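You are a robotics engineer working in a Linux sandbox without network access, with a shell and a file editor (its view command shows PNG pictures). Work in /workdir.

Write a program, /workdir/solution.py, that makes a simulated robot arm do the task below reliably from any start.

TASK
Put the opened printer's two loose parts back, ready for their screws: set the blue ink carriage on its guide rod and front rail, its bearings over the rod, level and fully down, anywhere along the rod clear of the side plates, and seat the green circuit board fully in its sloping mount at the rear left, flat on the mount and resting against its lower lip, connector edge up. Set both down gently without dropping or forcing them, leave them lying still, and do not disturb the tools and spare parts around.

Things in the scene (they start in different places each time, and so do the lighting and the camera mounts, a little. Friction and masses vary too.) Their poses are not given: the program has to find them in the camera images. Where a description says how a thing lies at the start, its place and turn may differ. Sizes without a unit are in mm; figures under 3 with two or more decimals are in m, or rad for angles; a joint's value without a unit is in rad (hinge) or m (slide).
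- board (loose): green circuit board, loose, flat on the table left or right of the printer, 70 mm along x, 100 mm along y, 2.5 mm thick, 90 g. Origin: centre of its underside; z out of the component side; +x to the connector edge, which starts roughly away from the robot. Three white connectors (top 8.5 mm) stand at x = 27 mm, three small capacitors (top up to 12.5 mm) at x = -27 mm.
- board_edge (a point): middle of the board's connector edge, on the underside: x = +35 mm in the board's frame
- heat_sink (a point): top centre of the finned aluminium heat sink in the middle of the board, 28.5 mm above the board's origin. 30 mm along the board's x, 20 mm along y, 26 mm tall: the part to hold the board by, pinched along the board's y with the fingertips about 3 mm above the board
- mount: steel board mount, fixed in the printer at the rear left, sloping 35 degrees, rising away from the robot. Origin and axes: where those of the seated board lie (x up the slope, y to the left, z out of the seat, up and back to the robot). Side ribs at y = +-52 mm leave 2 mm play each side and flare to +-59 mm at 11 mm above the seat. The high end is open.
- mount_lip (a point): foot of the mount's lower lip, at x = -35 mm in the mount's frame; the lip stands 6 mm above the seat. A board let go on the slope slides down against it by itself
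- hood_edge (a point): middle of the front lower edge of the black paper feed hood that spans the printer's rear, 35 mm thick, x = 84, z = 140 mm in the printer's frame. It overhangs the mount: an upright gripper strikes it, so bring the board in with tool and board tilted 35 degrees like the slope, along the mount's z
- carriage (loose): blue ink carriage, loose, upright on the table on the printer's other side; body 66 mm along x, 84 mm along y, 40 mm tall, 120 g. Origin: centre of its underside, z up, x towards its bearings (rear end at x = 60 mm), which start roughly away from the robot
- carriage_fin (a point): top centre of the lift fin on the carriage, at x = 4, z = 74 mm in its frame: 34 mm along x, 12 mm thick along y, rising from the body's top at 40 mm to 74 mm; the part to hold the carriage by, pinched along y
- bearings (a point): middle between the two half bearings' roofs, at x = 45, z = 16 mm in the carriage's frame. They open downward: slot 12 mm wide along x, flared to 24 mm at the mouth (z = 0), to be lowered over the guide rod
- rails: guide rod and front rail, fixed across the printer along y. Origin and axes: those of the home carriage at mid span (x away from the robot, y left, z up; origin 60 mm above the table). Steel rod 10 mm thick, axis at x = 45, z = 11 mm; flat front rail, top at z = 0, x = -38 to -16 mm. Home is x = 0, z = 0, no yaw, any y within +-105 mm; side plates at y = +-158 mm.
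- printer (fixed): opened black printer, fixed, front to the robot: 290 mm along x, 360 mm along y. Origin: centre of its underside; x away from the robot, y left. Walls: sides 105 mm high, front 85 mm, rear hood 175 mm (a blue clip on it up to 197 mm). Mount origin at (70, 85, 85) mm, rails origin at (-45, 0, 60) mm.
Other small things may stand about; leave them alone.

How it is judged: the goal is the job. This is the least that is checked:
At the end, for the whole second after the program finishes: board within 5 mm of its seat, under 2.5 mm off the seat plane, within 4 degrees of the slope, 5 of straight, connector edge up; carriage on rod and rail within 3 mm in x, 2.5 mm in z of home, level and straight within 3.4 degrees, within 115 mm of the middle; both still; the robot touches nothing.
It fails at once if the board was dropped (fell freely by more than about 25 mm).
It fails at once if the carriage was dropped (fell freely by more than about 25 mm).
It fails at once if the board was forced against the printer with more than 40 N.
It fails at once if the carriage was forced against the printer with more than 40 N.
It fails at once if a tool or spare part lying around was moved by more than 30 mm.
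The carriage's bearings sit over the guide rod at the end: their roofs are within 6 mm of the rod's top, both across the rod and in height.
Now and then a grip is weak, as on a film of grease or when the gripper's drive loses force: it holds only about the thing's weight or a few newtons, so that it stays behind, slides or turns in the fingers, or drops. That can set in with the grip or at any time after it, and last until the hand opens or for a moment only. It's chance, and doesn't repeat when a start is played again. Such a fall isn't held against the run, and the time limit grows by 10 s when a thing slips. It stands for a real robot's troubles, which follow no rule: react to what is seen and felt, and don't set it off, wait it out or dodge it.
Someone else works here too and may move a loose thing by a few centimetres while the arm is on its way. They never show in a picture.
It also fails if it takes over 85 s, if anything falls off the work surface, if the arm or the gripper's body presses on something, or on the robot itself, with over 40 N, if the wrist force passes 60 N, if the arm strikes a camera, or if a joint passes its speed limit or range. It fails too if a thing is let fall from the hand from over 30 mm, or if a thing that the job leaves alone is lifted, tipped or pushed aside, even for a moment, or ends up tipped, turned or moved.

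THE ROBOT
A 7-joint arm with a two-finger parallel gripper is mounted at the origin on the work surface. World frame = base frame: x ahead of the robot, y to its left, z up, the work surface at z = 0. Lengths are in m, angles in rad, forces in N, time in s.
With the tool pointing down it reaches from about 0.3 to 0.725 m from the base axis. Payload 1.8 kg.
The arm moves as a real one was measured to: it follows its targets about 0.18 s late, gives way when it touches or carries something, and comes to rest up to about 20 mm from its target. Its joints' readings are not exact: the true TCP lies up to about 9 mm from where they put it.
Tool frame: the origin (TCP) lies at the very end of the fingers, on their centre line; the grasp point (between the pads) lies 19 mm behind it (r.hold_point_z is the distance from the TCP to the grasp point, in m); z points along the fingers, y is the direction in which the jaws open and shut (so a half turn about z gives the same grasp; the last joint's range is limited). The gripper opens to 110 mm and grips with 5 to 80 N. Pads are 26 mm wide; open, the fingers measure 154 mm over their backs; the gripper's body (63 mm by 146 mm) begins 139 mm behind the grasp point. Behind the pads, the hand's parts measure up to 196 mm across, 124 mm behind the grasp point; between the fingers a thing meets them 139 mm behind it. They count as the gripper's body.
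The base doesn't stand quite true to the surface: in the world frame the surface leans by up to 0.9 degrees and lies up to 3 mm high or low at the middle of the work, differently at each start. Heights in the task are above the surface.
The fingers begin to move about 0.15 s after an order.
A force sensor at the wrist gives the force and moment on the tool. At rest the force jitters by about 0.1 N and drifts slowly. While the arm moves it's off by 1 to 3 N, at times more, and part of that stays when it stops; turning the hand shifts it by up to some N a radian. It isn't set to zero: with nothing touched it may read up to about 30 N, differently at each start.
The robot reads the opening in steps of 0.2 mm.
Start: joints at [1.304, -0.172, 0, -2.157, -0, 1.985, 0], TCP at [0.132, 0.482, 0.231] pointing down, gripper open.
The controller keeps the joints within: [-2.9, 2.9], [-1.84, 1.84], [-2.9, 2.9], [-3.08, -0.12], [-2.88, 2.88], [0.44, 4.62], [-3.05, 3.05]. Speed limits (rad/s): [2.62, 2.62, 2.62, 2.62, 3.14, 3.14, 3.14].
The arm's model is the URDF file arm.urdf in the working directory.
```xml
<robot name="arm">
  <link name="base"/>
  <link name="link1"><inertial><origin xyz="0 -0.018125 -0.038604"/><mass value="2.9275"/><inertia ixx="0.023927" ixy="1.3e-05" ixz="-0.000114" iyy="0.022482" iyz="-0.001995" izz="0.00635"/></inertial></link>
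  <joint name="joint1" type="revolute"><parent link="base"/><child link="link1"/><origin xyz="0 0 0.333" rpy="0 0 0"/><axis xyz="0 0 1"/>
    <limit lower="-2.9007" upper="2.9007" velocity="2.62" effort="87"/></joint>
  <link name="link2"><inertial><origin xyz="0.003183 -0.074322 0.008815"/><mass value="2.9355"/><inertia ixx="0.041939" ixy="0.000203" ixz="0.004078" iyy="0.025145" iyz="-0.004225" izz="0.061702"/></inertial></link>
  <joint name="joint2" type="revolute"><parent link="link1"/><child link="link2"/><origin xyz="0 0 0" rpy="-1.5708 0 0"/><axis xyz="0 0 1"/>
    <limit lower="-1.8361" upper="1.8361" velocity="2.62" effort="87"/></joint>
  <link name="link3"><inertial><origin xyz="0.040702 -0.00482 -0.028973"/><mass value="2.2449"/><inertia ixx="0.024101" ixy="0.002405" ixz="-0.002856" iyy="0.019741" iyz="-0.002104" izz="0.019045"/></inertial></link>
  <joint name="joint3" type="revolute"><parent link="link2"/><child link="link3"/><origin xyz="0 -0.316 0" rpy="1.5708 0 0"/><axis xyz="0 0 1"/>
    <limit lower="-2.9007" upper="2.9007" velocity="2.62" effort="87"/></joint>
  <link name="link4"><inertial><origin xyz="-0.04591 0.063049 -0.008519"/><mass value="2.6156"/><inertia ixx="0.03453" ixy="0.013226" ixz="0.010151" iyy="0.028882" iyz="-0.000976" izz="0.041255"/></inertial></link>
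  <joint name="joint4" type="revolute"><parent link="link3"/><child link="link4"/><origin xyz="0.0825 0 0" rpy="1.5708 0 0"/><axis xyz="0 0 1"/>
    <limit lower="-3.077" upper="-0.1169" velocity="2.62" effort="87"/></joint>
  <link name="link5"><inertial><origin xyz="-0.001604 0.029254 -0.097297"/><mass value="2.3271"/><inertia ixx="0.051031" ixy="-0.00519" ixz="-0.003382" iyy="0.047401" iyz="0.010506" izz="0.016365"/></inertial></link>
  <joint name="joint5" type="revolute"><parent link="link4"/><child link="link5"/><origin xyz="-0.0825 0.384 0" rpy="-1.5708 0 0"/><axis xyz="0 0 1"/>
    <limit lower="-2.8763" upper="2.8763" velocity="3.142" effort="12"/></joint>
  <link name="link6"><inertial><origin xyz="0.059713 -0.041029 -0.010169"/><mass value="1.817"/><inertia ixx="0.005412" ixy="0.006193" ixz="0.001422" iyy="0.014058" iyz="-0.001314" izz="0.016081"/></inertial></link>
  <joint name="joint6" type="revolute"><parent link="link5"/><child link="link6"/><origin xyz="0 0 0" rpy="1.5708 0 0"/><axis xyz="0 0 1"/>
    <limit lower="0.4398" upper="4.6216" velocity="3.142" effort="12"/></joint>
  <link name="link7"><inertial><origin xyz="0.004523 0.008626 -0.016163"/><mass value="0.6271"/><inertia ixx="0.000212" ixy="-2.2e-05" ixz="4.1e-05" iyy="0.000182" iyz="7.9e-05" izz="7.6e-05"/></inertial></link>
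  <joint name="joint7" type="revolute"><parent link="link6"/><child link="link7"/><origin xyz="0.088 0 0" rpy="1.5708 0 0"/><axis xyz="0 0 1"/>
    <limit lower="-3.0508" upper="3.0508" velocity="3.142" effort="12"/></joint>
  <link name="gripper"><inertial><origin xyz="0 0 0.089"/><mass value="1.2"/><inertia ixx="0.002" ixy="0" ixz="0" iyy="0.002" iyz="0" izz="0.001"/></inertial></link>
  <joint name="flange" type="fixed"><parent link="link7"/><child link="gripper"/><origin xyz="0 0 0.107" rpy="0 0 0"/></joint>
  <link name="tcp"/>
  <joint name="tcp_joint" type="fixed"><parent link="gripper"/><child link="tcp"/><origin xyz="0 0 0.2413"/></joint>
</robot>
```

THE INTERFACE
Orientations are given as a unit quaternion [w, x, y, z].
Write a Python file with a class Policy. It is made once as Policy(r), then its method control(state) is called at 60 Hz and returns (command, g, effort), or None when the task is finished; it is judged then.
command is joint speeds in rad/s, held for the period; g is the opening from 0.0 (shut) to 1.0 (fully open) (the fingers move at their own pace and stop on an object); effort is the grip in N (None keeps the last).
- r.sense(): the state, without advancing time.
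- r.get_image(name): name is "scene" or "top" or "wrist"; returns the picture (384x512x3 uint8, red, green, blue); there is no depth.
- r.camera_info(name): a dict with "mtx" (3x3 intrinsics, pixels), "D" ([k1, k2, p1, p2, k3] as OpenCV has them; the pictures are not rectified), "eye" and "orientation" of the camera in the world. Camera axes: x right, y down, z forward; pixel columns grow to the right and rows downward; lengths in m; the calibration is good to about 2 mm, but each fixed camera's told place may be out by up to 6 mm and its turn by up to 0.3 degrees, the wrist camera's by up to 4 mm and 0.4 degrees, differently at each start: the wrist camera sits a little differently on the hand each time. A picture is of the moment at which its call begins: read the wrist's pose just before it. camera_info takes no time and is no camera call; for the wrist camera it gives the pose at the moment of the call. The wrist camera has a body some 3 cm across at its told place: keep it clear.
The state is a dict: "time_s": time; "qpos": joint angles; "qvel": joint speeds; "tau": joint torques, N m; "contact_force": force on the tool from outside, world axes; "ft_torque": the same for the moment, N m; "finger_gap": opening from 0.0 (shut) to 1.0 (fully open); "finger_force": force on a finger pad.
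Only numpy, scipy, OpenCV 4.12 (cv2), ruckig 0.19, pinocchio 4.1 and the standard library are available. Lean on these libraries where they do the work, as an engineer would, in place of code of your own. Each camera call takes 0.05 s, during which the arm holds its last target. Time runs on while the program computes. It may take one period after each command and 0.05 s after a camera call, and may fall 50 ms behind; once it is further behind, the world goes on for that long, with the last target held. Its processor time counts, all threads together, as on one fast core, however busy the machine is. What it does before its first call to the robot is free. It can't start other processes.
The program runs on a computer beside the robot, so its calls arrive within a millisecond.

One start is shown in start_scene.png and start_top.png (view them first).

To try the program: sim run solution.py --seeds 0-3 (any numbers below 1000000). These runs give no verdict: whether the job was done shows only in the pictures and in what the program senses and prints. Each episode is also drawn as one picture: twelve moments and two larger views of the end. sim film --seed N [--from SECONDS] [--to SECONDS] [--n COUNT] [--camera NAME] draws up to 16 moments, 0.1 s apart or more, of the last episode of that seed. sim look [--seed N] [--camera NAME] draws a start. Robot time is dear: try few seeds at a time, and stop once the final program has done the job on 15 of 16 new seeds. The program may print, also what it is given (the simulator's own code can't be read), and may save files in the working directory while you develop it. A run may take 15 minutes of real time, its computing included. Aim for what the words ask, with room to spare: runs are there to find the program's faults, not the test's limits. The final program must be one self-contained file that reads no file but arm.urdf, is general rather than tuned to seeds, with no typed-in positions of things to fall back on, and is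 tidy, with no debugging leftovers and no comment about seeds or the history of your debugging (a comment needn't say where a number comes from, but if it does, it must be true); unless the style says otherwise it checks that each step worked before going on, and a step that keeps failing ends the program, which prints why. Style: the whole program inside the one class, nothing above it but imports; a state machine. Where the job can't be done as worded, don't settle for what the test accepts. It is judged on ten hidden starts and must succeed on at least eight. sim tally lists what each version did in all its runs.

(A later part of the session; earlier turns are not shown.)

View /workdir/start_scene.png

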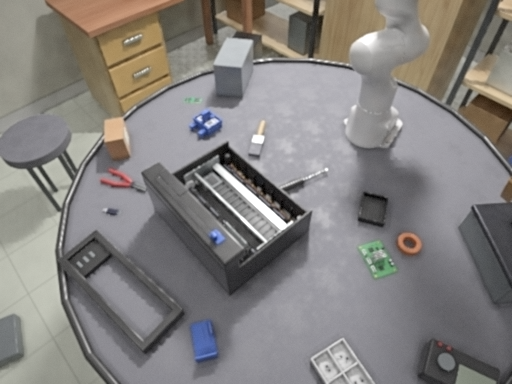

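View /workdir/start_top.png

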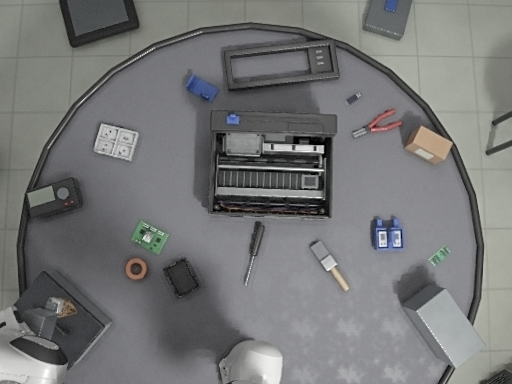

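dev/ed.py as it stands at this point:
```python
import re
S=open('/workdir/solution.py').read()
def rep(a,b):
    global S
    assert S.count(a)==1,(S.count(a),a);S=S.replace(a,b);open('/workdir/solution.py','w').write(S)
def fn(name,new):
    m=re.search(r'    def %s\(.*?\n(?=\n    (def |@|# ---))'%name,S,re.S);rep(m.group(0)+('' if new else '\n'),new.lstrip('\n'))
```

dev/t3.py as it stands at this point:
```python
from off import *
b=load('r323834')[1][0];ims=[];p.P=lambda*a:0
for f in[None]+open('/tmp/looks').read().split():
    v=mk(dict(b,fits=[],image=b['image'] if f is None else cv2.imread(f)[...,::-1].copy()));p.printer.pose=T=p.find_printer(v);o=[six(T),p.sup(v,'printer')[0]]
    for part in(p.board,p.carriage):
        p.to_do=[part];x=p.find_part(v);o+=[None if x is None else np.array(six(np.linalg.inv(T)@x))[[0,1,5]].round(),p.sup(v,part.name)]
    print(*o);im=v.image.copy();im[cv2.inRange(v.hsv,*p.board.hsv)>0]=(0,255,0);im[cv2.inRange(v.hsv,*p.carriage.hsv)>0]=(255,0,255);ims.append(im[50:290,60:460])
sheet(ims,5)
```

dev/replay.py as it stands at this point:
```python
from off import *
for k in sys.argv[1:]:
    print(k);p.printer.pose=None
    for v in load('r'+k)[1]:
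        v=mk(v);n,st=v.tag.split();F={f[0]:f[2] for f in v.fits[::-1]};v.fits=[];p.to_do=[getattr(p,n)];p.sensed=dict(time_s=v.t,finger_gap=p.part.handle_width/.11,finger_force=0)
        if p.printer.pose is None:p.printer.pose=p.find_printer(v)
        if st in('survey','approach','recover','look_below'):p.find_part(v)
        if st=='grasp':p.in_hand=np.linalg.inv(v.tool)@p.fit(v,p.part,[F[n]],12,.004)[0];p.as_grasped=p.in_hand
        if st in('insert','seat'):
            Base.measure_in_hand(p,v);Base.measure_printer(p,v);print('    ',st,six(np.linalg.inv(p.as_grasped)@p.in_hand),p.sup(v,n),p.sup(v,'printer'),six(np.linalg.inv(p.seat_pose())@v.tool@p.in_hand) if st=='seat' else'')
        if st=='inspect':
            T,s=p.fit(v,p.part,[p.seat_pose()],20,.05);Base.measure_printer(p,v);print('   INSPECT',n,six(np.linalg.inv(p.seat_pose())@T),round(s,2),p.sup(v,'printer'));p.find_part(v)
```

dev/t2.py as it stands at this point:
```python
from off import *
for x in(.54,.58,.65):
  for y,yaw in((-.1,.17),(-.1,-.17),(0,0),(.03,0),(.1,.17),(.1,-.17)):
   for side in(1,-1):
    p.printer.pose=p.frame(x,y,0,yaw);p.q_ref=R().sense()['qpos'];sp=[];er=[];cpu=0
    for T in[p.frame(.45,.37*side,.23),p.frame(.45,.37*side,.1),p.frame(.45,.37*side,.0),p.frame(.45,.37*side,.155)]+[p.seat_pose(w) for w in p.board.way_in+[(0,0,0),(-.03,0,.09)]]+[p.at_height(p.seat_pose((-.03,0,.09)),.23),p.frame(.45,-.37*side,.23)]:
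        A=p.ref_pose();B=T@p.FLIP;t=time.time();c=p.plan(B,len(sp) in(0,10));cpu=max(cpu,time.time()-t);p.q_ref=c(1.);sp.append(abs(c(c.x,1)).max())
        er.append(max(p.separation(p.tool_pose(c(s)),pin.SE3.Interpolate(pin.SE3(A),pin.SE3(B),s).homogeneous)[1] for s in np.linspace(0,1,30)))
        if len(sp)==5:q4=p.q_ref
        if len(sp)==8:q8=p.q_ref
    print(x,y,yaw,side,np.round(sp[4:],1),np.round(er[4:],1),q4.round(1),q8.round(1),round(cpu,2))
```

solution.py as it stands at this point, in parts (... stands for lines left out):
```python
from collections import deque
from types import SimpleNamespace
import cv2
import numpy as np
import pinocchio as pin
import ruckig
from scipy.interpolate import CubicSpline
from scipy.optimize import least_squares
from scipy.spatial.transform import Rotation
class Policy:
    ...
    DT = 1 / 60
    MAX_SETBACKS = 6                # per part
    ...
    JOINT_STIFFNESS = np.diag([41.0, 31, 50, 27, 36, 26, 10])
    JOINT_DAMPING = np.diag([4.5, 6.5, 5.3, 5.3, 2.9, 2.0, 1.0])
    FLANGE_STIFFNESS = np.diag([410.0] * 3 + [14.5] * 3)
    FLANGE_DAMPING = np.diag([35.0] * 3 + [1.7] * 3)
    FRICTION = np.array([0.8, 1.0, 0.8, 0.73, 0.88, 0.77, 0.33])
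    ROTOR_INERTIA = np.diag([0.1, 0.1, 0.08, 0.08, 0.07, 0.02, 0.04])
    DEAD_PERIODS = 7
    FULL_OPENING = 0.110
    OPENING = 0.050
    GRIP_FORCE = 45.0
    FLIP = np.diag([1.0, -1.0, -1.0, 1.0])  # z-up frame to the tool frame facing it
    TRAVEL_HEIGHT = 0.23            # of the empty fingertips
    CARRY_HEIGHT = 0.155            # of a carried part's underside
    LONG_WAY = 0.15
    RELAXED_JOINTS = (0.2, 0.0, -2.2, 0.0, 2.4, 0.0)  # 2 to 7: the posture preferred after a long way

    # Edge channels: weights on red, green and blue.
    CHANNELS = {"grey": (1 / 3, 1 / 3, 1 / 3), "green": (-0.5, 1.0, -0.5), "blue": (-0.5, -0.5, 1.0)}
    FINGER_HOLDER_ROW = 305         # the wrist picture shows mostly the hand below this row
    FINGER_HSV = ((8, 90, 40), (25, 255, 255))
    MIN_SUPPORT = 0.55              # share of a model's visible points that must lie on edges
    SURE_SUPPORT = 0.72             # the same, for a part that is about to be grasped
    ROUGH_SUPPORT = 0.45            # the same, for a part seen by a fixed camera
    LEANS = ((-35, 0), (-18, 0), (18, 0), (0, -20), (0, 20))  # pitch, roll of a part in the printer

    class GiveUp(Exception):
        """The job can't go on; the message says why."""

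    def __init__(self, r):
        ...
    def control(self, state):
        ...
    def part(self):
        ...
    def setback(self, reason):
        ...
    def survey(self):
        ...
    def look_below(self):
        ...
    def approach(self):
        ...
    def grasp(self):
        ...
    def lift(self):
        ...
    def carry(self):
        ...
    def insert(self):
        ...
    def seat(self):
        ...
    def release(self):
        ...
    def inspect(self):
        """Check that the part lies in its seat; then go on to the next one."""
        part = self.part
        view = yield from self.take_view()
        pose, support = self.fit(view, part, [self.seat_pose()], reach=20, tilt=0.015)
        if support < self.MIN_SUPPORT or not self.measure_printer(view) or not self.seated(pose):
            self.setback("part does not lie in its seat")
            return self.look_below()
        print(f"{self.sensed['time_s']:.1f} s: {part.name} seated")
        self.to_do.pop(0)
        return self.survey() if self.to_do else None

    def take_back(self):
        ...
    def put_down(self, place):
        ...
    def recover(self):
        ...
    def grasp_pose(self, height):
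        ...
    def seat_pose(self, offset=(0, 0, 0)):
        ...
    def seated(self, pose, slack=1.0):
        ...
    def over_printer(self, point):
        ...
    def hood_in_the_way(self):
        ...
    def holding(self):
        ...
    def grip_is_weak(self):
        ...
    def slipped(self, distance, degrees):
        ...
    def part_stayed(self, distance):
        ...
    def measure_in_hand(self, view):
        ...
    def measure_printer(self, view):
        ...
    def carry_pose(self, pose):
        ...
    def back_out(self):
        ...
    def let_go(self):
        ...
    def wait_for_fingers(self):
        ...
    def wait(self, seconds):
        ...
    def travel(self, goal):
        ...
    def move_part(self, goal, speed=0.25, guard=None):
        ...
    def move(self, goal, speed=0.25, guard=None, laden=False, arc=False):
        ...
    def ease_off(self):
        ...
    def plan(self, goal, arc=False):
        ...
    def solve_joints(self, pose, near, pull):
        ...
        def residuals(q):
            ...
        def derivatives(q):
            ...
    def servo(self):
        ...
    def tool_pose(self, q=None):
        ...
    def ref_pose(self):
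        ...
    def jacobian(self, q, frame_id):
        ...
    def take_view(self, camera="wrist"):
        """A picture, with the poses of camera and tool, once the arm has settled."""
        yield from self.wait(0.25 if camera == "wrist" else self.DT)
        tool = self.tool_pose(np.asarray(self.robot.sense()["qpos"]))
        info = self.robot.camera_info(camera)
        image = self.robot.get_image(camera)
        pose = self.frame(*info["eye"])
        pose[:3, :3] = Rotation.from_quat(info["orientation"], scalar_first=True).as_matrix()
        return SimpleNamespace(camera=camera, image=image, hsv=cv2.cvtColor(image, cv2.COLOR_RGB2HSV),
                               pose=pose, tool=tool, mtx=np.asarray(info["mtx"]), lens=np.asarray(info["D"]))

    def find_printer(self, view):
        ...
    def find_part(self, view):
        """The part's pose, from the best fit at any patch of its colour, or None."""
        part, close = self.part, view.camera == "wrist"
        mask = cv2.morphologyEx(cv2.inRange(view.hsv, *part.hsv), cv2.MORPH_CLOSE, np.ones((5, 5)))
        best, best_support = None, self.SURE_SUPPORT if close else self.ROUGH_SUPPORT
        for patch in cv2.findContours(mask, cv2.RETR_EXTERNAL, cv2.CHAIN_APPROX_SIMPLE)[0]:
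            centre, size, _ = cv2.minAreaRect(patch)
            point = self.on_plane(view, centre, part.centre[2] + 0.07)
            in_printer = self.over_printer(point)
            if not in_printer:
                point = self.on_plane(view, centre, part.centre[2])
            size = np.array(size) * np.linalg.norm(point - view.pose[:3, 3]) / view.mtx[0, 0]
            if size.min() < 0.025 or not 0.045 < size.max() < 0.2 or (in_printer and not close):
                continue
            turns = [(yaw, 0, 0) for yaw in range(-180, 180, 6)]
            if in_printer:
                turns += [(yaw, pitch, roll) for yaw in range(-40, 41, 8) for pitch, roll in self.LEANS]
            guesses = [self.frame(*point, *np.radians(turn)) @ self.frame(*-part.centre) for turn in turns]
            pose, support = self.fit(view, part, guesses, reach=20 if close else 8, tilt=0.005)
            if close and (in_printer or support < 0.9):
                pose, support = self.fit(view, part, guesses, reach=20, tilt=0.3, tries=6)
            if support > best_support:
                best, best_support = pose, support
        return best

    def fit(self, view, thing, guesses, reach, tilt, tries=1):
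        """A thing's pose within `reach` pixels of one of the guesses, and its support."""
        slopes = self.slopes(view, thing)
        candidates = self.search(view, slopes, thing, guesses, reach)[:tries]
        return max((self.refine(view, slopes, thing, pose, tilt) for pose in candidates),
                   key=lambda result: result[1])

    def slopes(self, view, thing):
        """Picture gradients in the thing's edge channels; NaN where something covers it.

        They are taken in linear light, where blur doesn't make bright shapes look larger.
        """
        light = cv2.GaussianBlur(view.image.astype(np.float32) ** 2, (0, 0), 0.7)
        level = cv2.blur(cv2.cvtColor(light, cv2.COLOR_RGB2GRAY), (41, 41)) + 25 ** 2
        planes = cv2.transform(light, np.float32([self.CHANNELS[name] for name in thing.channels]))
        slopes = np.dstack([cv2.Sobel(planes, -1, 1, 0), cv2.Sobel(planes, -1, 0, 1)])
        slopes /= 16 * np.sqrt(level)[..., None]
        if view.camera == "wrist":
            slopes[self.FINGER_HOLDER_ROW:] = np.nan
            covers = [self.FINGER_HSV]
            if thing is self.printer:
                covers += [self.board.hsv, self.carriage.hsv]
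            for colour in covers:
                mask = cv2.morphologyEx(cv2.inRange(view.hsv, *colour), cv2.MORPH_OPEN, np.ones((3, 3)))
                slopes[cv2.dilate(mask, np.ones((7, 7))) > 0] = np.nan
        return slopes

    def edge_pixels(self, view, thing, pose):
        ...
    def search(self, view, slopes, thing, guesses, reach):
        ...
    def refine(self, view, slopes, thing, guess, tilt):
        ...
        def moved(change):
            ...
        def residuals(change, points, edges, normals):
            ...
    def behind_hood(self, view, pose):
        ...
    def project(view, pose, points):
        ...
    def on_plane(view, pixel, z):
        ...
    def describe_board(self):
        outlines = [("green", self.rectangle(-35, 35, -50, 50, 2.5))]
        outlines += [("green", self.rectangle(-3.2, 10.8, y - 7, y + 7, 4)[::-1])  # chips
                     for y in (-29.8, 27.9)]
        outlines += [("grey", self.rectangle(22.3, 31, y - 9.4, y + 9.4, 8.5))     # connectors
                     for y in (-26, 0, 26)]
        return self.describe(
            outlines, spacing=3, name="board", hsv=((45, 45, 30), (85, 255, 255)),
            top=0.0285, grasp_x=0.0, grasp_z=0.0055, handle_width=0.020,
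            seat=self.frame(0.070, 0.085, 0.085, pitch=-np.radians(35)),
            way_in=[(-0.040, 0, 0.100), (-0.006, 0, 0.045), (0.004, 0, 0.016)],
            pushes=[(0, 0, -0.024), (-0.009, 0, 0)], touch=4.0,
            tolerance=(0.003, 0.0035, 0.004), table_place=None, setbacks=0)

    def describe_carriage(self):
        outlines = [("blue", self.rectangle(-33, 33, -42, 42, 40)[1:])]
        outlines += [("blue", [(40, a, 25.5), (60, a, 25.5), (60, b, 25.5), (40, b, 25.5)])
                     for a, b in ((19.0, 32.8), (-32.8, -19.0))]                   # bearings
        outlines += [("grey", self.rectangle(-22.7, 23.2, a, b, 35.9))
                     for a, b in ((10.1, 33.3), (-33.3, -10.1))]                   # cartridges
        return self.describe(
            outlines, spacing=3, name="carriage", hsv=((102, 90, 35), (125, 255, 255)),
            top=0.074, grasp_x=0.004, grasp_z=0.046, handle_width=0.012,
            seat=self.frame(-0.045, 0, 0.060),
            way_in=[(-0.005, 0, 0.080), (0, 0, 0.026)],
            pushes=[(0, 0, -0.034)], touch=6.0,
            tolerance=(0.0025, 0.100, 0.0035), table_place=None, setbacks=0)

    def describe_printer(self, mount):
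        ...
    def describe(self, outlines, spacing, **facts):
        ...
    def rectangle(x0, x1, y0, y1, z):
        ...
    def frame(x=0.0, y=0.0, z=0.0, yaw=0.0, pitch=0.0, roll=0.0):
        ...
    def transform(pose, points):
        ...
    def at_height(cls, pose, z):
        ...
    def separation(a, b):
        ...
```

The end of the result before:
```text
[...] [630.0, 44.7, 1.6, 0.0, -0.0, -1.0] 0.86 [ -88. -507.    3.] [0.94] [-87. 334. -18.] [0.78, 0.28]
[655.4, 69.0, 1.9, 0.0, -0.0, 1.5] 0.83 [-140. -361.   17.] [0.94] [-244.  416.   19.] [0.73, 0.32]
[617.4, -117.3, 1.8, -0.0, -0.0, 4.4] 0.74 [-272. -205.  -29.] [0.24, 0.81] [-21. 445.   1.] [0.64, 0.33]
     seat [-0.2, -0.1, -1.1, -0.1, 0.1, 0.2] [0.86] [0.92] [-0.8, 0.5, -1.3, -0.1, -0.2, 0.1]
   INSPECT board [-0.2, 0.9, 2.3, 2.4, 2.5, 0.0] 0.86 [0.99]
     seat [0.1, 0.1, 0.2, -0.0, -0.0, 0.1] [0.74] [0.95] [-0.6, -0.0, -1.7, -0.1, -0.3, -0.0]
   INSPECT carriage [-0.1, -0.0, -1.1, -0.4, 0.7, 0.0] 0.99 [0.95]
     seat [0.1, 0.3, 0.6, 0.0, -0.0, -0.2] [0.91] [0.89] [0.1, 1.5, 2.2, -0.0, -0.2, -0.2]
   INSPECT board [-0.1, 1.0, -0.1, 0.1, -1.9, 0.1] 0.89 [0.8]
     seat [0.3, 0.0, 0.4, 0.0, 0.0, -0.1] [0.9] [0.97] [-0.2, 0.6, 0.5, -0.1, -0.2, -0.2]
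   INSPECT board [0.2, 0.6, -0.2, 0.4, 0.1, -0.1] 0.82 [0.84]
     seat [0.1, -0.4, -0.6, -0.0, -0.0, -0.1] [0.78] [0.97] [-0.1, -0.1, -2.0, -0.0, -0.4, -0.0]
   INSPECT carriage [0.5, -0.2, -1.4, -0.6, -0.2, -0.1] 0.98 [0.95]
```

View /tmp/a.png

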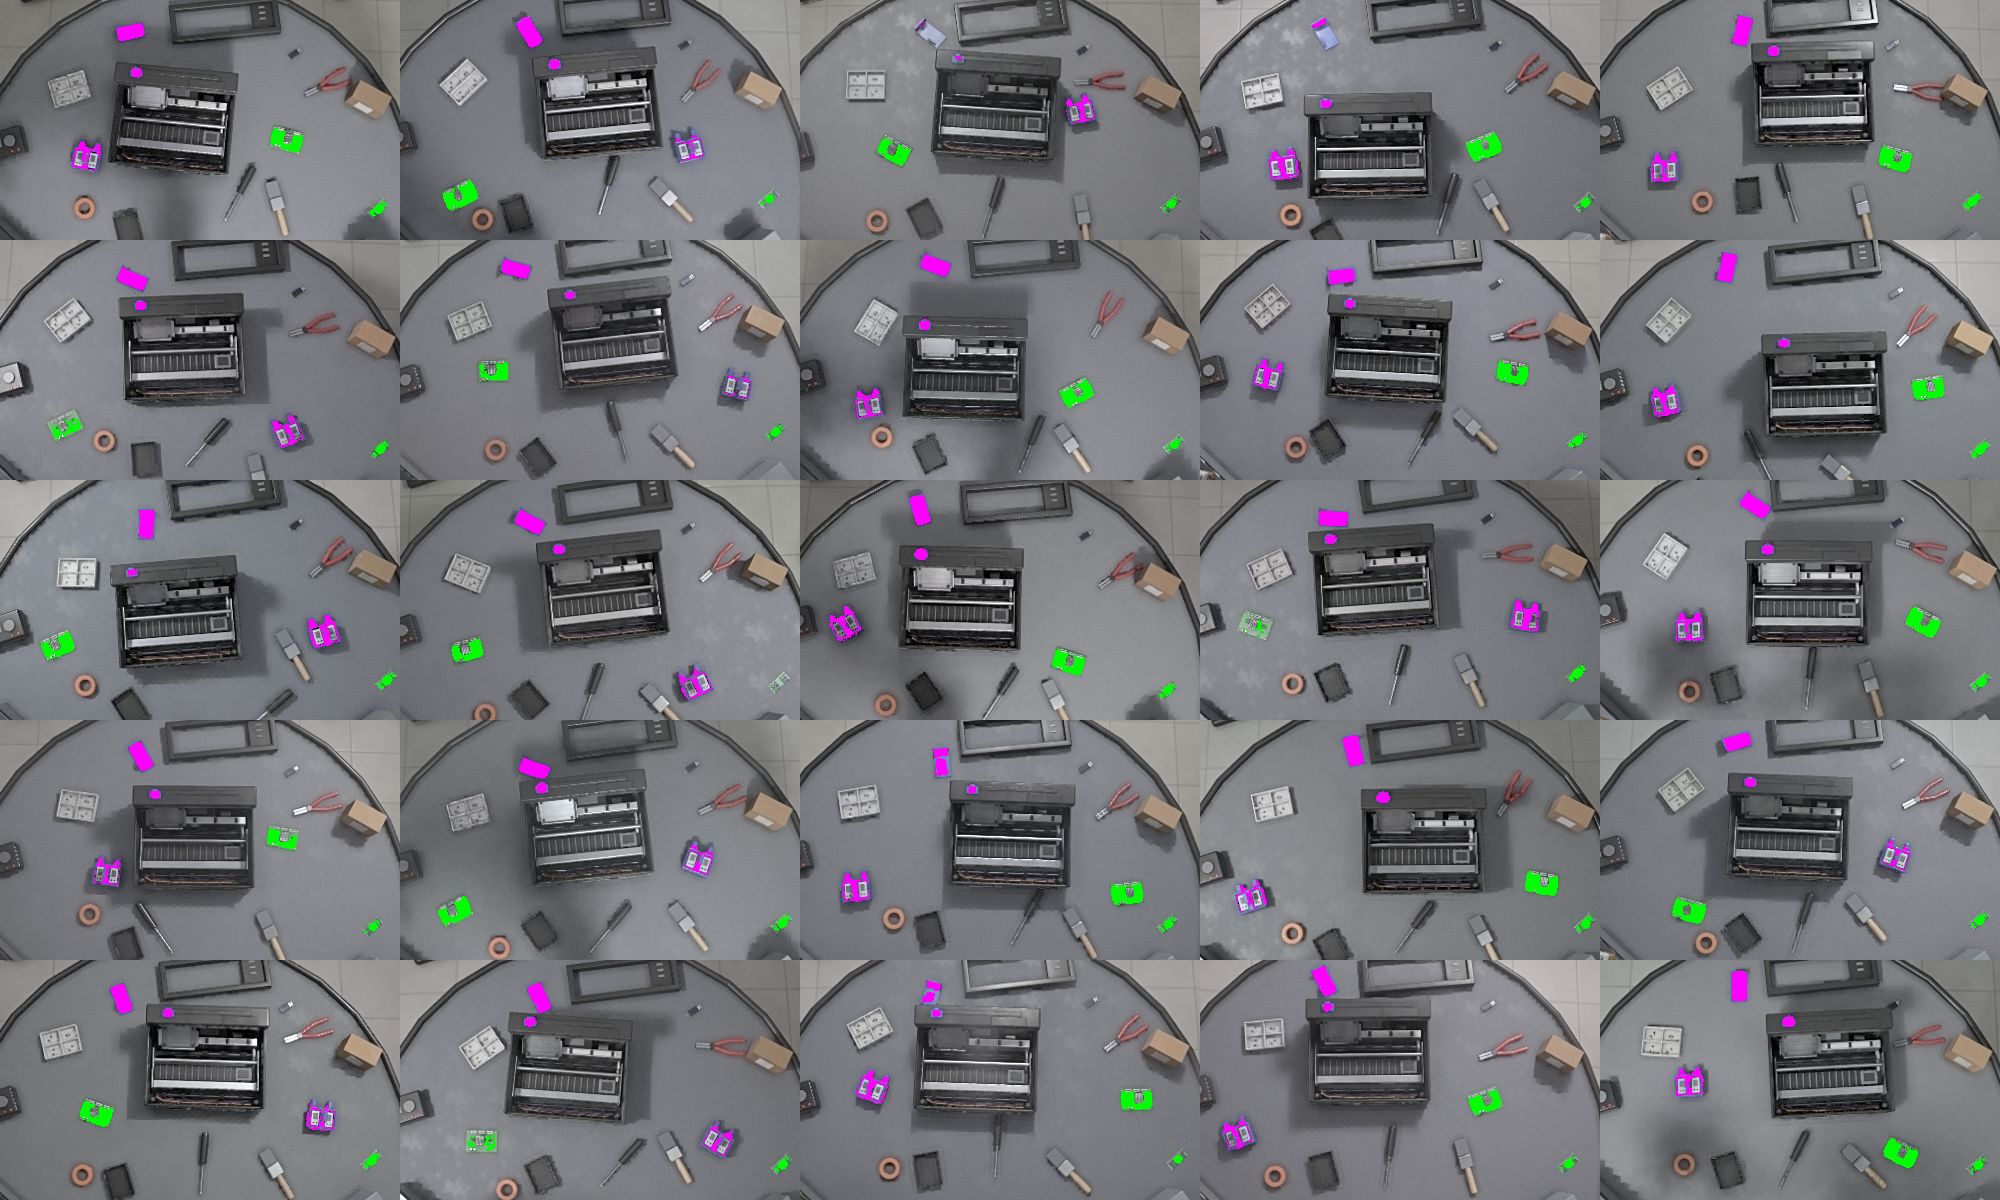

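```bash
cd /workdir/dev; python3 - <<'E'
from ed import *
rep("cv2.morphologyEx(cv2.inRange(view.hsv, *part.hsv), cv2.MORPH_CLOSE","cv2.morphologyEx(self.colour_mask(view, part), cv2.MORPH_CLOSE")
rep('''            covers = [self.FINGER_HSV]
''','''            covers = [cv2.inRange(cv2.cvtColor(view.image, cv2.COLOR_RGB2HSV), *self.FINGER_HSV)]
''')
rep("[self.board.hsv, self.carriage.hsv]","[self.colour_mask(view, part) for part in (self.board, self.carriage)]")
rep("for colour in covers:","for cover in covers:");rep("cv2.inRange(view.hsv, *colour)","cover")
rep('''    def slopes(self''','''    def colour_mask(self, view, part):
        """Where the picture has the part's tint. Unlike saturation, the tint outlasts glare."""
        tint = cv2.blur(view.image @ np.float32(self.CHANNELS[part.colour]), (3, 3))
        return np.uint8(tint > np.median(tint[::4, ::4]) + part.min_tint)

    def slopes(self''')
rep("hsv=((45, 45, 30), (85, 255, 255))",'colour="green", min_tint=14');rep("hsv=((102, 90, 35), (125, 255, 255))",'colour="blue", min_tint=22')
rep('''image=image, hsv=cv2.cvtColor(image, cv2.COLOR_RGB2HSV),
                               pose=pose, tool=tool, mtx''','''image=image, pose=pose, tool=tool,
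                               mtx''')
rep("reach=20, tilt=0.015)","reach=20, tilt=0.005)");rep("ROUGH_SUPPORT = 0.45 ","ROUGH_SUPPORT = 0.5  ")
E
cd ..; sed -i 's/cv2.inRange(v.hsv,\*p.\([a-z]*\).hsv)/p.colour_mask(v,p.\1)/g' dev/t3.py; export OMP_NUM_THREADS=1; python3 dev/t3.py | cut -d']' -f2- ;  python3 dev/replay.py 328195 316847 311335 323834 319785 295714 362632| grep -E "INSP|insert|None"; sed 's/(.54,.58,.65)/(.48,.51)/; s/(1,-1)/(1,)/; s/(-.03,0,.09)/(-.03,0,.09)/' dev/t2.py > dev/t2b.py; python3 dev/t2b.py
```

```text
key 0
 0.93 [  -9. -360.  -10.] [0.27, 0.81] [-138.  261.   -5.] [0.79, 0.33, 0.31]
 1.0 [-222.  458.   20.] [0.22, 0.88] [-156. -273.    7.] [0.79, 0.27]
 0.85 [-140.  315.  -24.] [0.21, 0.85] [  15. -268.   14.] [0.72, 0.31]
 0.88 [   7. -354.   21.] [0.24, 0.96] [-48. 278.   7.] [0.83, 0.3, 0.34]
 0.98 [-190. -258.  -16.] [0.28, 0.92] [-213.  466.    2.] [0.79, 0.34]
 0.89 [-209.  385.   24.] [0.15, 0.94] [-266. -312.   20.] [0.79, 0.3, 0.18]
 0.99 [-49. 388.  -5.] [0.19, 0.89] [-196. -367.  -22.] [0.73, 0.74, 0.28]
 0.95 [ -49. -350.   29.] [0.31, 0.92] [-115.  299.   12.] [0.7, 0.34]
 0.97 [ -31. -399.   -7.] [0.19, 0.9] [-96. 374.  -9.] [0.72, 0.33]
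 1.0 [  -4. -338.    6.] [0.22, 0.9] [-34. 493.   9.] [0.83, 0.27, 0.35]
 0.88 [-52. 395.  19.] [0.23, 0.91] [ -95. -446.   12.] [0.67, 0.35]
 0.79 [-120.  450.    9.] [0.77] [-317. -248.   17.] [0.73, 0.29]
 1.0 [-170. -339.  -17.] [0.14, 0.82] [-78. 365.  32.] [0.63, 0.32, 0.27]
 0.87 [-87. 398. -23.] [0.16, 0.9] [-145. -456.  -12.] [0.7, 0.31]
 0.73 [ -66. -366.  -27.] [0.23, 0.92] [-99. 373.   3.] [0.79, 0.34]
 0.98 [  23. -284.  -10.] [0.18, 0.85] [-103.  270.   -6.] [0.91, 0.38, 0.33]
 0.87 [-192.  449.   20.] [0.24, 0.84] [-128. -327.  -27.] [0.69, 0.31]
 0.93 [-152. -378.    8.] [0.24, 0.94] [-173.  473.    8.] [0.74, 0.28]
 0.85 [-115. -379.  -10.] [0.24, 0.87] [-163.  536.   18.] [0.78, 0.33, 0.31]
 0.93 [-252.  306.  -12.] [0.22, 0.94] [ -68. -334.  -19.] [0.85, 0.28]
 0.99 [-162.  341.  -16.] [0.24, 0.91] [-165. -366.   -6.] [0.84, 0.39]
 0.9 [-228.  262.    3.] [0.23, 0.94] [-181. -471.  -25.] [0.8, 0.35, 0.18]
 0.86 [ -88. -507.    3.] [0.94] [-87. 334. -18.] [0.77, 0.28]
 0.83 [-140. -361.   17.] [0.22, 0.94] [-244.  416.   19.] [0.75, 0.33, 0.35]
 0.74 [-272. -205.  -29.] [0.24, 0.81] [-21. 444.   1.] [0.68, 0.31]
     insert [0.3, -0.0, 0.9, 0.0, 0.0, 0.1] [0.99] [0.84] 
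     insert [0.3, -0.0, 0.8, 0.0, 0.0, 0.1] [0.99] [0.93] 
     insert [-0.0, 0.1, 0.5, 0.1, 0.0, -0.2] [0.99] [0.92] 
     insert [-0.2, 0.0, 0.2, 0.1, 0.0, -0.1] [1.0] [1.0] 
   INSPECT board [0.2, 0.8, 0.2, 1.2, -1.7, -0.2] 0.89 [0.84]
     insert [0.1, 0.2, 0.9, 0.0, -0.0, 0.0] [0.81] [0.95] 
     insert [0.1, 0.1, 0.6, 0.0, -0.0, 0.2] [0.79] [0.97] 
     insert [-0.2, 0.5, 0.2, 0.0, -0.0, 0.1] [0.8] [0.96] 
   INSPECT carriage [0.0, -0.5, -1.2, -0.5, -0.2, 0.5] 0.99 [0.96]
     insert [0.8, 0.1, 1.0, 0.0, 0.0, 0.0] [0.99] [0.93] 
     insert [0.7, 0.1, 0.7, 0.0, 0.1, 0.0] [0.99] [0.94] 
     insert [0.4, 0.1, 0.5, 0.0, 0.1, -0.2] [0.83] [0.92] 
     insert [-0.2, -0.2, -0.8, 0.0, 0.1, -0.3] [0.84] [0.99] 
   INSPECT board [0.1, -0.4, -0.5, 0.9, -0.1, 0.0] 0.89 [0.89]
     insert [0.5, 0.1, 1.1, 0.0, 0.0, -0.1] [0.91] [0.94] 
     insert [0.7, 0.2, 1.6, 0.0, 0.0, -0.1] [0.91] [0.94] 
     insert [0.7, 0.2, 1.3, 0.0, 0.0, -0.1] [0.91] [0.96] 
   INSPECT carriage [-0.7, -0.1, -0.2, 0.2, 1.1, 0.3] 0.99 [0.95]
     insert [0.5, 0.1, 0.8, 0.0, 0.0, 0.1] [0.97] [0.86] 
     insert [0.4, 0.1, 0.5, 0.0, 0.0, 0.1] [1.0] [0.84] 
     insert [-0.0, 0.0, 0.1, 0.0, 0.0, 0.3] [1.0] [0.96] 
   INSPECT board [-0.6, 0.7, 0.3, 1.1, -0.0, 0.2] 0.91 [0.76]
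     insert [0.5, 0.1, 0.7, 0.0, 0.0, -0.2] [0.97] [0.92] 
     insert [0.6, 0.1, 0.6, 0.0, 0.0, -0.2] [0.94] [0.97] 
   INSPECT carriage [-1.1, 1.0, -0.4, 0.8, 0.8, 0.0] 0.99 [0.97]
     insert [1.1, 0.1, 1.1, -0.0, 0.0, -0.2] [0.98] [0.84] 
     insert [0.9, -0.0, 1.1, -0.0, 0.1, 0.1] [0.98] [0.93] 
     insert [0.1, -0.0, 0.3, -0.0, 0.1, 0.1] [0.83] [0.97] 
   INSPECT board [-0.2, 0.8, 1.9, 2.2, 2.6, 0.0] 0.86 [0.99]
     insert [0.2, 0.3, 0.6, -0.0, -0.0, -0.1] [0.83] [0.96] 
     insert [0.3, 0.3, 0.7, 0.0, -0.0, -0.1] [0.74] [0.95] 
   INSPECT carriage [-0.1, -0.1, -1.1, -0.4, 0.6, 0.0] 0.99 [0.96]
     insert [0.4, 0.2, 0.7, 0.0, 0.0, 0.1] [0.99] [0.81] 
     insert [0.3, 0.1, 0.6, 0.0, 0.0, 0.0] [0.99] [0.88] 
     insert [0.4, 0.2, 0.7, 0.0, 0.0, 0.1] [0.98] [0.85] 
   INSPECT board [-0.1, 0.8, 0.5, 0.4, 0.3, -0.1] 0.94 [0.8]
  32.0 find wrist None [0.65, 0.66, 0.58, 0.66, 0.29, 0.64, 0.27] cpu 1.10
  33.6 find wrist None [0.53, 0.6, 0.51, 0.46, 0.6, 0.46, 0.45] cpu 0.97
  33.8 find top None [] cpu 0.00
  33.9 find scene None [] cpu 0.00
  38.3 find top None [] cpu 0.00
  38.5 find scene None [] cpu 0.00
  38.7 find top None [] cpu 0.00
  38.8 find scene None [] cpu 0.00
     insert [0.4, 0.2, 0.9, -0.0, 0.0, -0.0] [0.87] [0.85] 
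     insert [-0.2, 0.2, -0.0, 0.0, -0.0, -0.3] [1.0] [0.93] 
     insert [-0.2, 0.2, 0.2, -0.0, 0.0, -0.3] [0.98] [0.97] 
   INSPECT board [0.1, 1.0, -0.3, 0.1, -1.9, 0.1] 0.89 [0.81]
  20.2 find top None [0.27] cpu 0.11
  20.3 find scene None [] cpu 0.00
  22.9 find top None [0.27] cpu 0.12
  23.0 find scene None [] cpu 0.00
  23.3 find top None [0.26] cpu 0.11
  23.4 find scene None [] cpu 0.00
  23.6 find top None [0.28] cpu 0.11
  23.7 find scene None [] cpu 0.00
  24.0 find top None [0.24] cpu 0.12
  24.1 find scene None [] cpu 0.00
     insert [0.6, 0.1, 0.9, 0.0, 0.0, 0.1] [0.98] [0.8] 
     insert [0.4, 0.0, 0.8, 0.0, 0.0, 0.3] [0.88] [0.94] 
     insert [-0.1, 0.1, 0.0, 0.0, 0.0, -0.0] [1.0] [1.0] 
   INSPECT board [-0.0, 0.6, -0.3, 0.3, 0.1, -0.0] 0.83 [0.83]
     insert [-0.2, -0.3, -0.1, 0.0, -0.0, -0.1] [0.84] [0.95] 
     insert [-0.2, -0.3, -0.2, 0.0, -0.0, -0.0] [0.82] [0.97] 
   INSPECT carriage [0.4, -0.3, -1.3, -0.5, -0.1, -0.1] 0.98 [0.96]
key 0
0.48 -0.1 0.17 1 [3.5 0.4 0.2 0.2 0.7 0.6 1.3] [1.6 0.  0.  0.  0.1 0.1 0.2] [-0.4 -0.7  0.5 -3.   1.3  2.8 -1.2] [-0.3 -0.1  0.5 -2.6  1.8  3.1 -1.8] 0.02
0.48 -0.1 -0.17 1 [ 1.7  0.6  0.3  0.2  1.6  0.3 26.3] [ 0.2  0.1  0.1  0.   2.9  0.1 36. ] [-0.1 -0.5 -0.  -3.  -0.7  3.1  0.8] [-0.2  0.  -0.  -2.5 -1.8  3.2  1.8] 0.02
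0.48 0 0 1 [ 1.7  0.5  0.3  0.2  1.7  0.3 30.4] [ 0.3  0.1  0.   0.   3.2  0.2 33. ] [ 0.1 -0.5 -0.1 -3.  -0.9  3.1  0.9] [ 0.  -0.  -0.  -2.5 -1.8  3.1  1.8] 0.02
0.48 0.03 0 1 [1.8 0.5 0.2 0.2 0.8 0.9 2.7] [0.3 0.1 0.  0.  0.3 0.4 0.8] [ 0.1 -0.5  0.  -3.  -0.8  3.   1. ] [ 0.  -0.   0.1 -2.5 -1.7  3.1  1.8] 0.01
0.48 0.1 0.17 1 [1.8 0.5 0.2 0.2 0.9 0.9 2.7] [0.4 0.1 0.  0.  0.3 0.4 0.8] [ 0.3 -0.5  0.1 -3.  -0.8  3.1  0.9] [ 0.2  0.   0.1 -2.5 -1.7  3.1  1.8] 0.02
0.48 0.1 -0.17 1 [1.7 0.2 0.1 0.1 0.3 0.4 2.9] [0.3 0.  0.  0.  0.  0.1 0.8] [ 0.5 -0.3  0.  -2.7 -1.   2.7  1.5] [ 0.3  0.   0.  -2.5 -1.4  2.9  1.8] 0.02
0.51 -0.1 0.17 1 [ 3.8  0.6  0.3  0.2  1.7  0.3 23.1] [ 2.   0.1  0.   0.   3.4  0.2 37.9] [ 0.1 -0.5 -0.1 -3.   0.8  3.1 -0.9] [ 0.2  0.  -0.1 -2.5  1.7  3.1 -1.8] 0.02
0.51 -0.1 -0.17 1 [ 1.7  0.6  0.3  0.2  1.8  0.3 27.1] [ 0.3  0.1  0.1  0.   3.4  0.3 36. ] [-0.2 -0.4  0.1 -2.9 -0.7  3.1  0.8] [-0.3  0.1  0.1 -2.4 -1.7  3.2  1.7] 0.02
0.51 0 0 1 [ 1.7  0.5  0.2  0.2  1.7  0.3 31.2] [ 0.4  0.1  0.   0.   3.3  0.2 39.2] [ 0.  -0.4  0.1 -2.9 -0.8  3.1  0.8] [-0.1  0.1  0.1 -2.5 -1.7  3.1  1.7] 0.03
0.51 0.03 0 1 [2.2 0.4 0.2 0.2 0.7 0.9 2.8] [0.5 0.1 0.  0.  0.2 0.4 0.8] [ 0.1 -0.4  0.  -2.9 -0.9  3.1  1. ] [ 0.   0.1  0.  -2.5 -1.6  3.1  1.7] 0.02
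0.51 0.1 0.17 1 [2.1 0.4 0.2 0.2 0.8 0.9 2.8] [0.6 0.1 0.  0.  0.3 0.5 0.8] [ 0.2 -0.4  0.  -2.9 -0.9  3.1  0.9] [ 0.1  0.1  0.  -2.5 -1.6  3.1  1.6] 0.02
0.51 0.1 -0.17 1 [1.8 0.2 0.1 0.1 0.3 0.4 3. ] [0.4 0.  0.  0.  0.  0.1 0.9] [ 0.4 -0.2  0.  -2.7 -1.   2.8  1.5] [ 0.3  0.1  0.  -2.4 -1.3  2.9  1.7] 0.02
```

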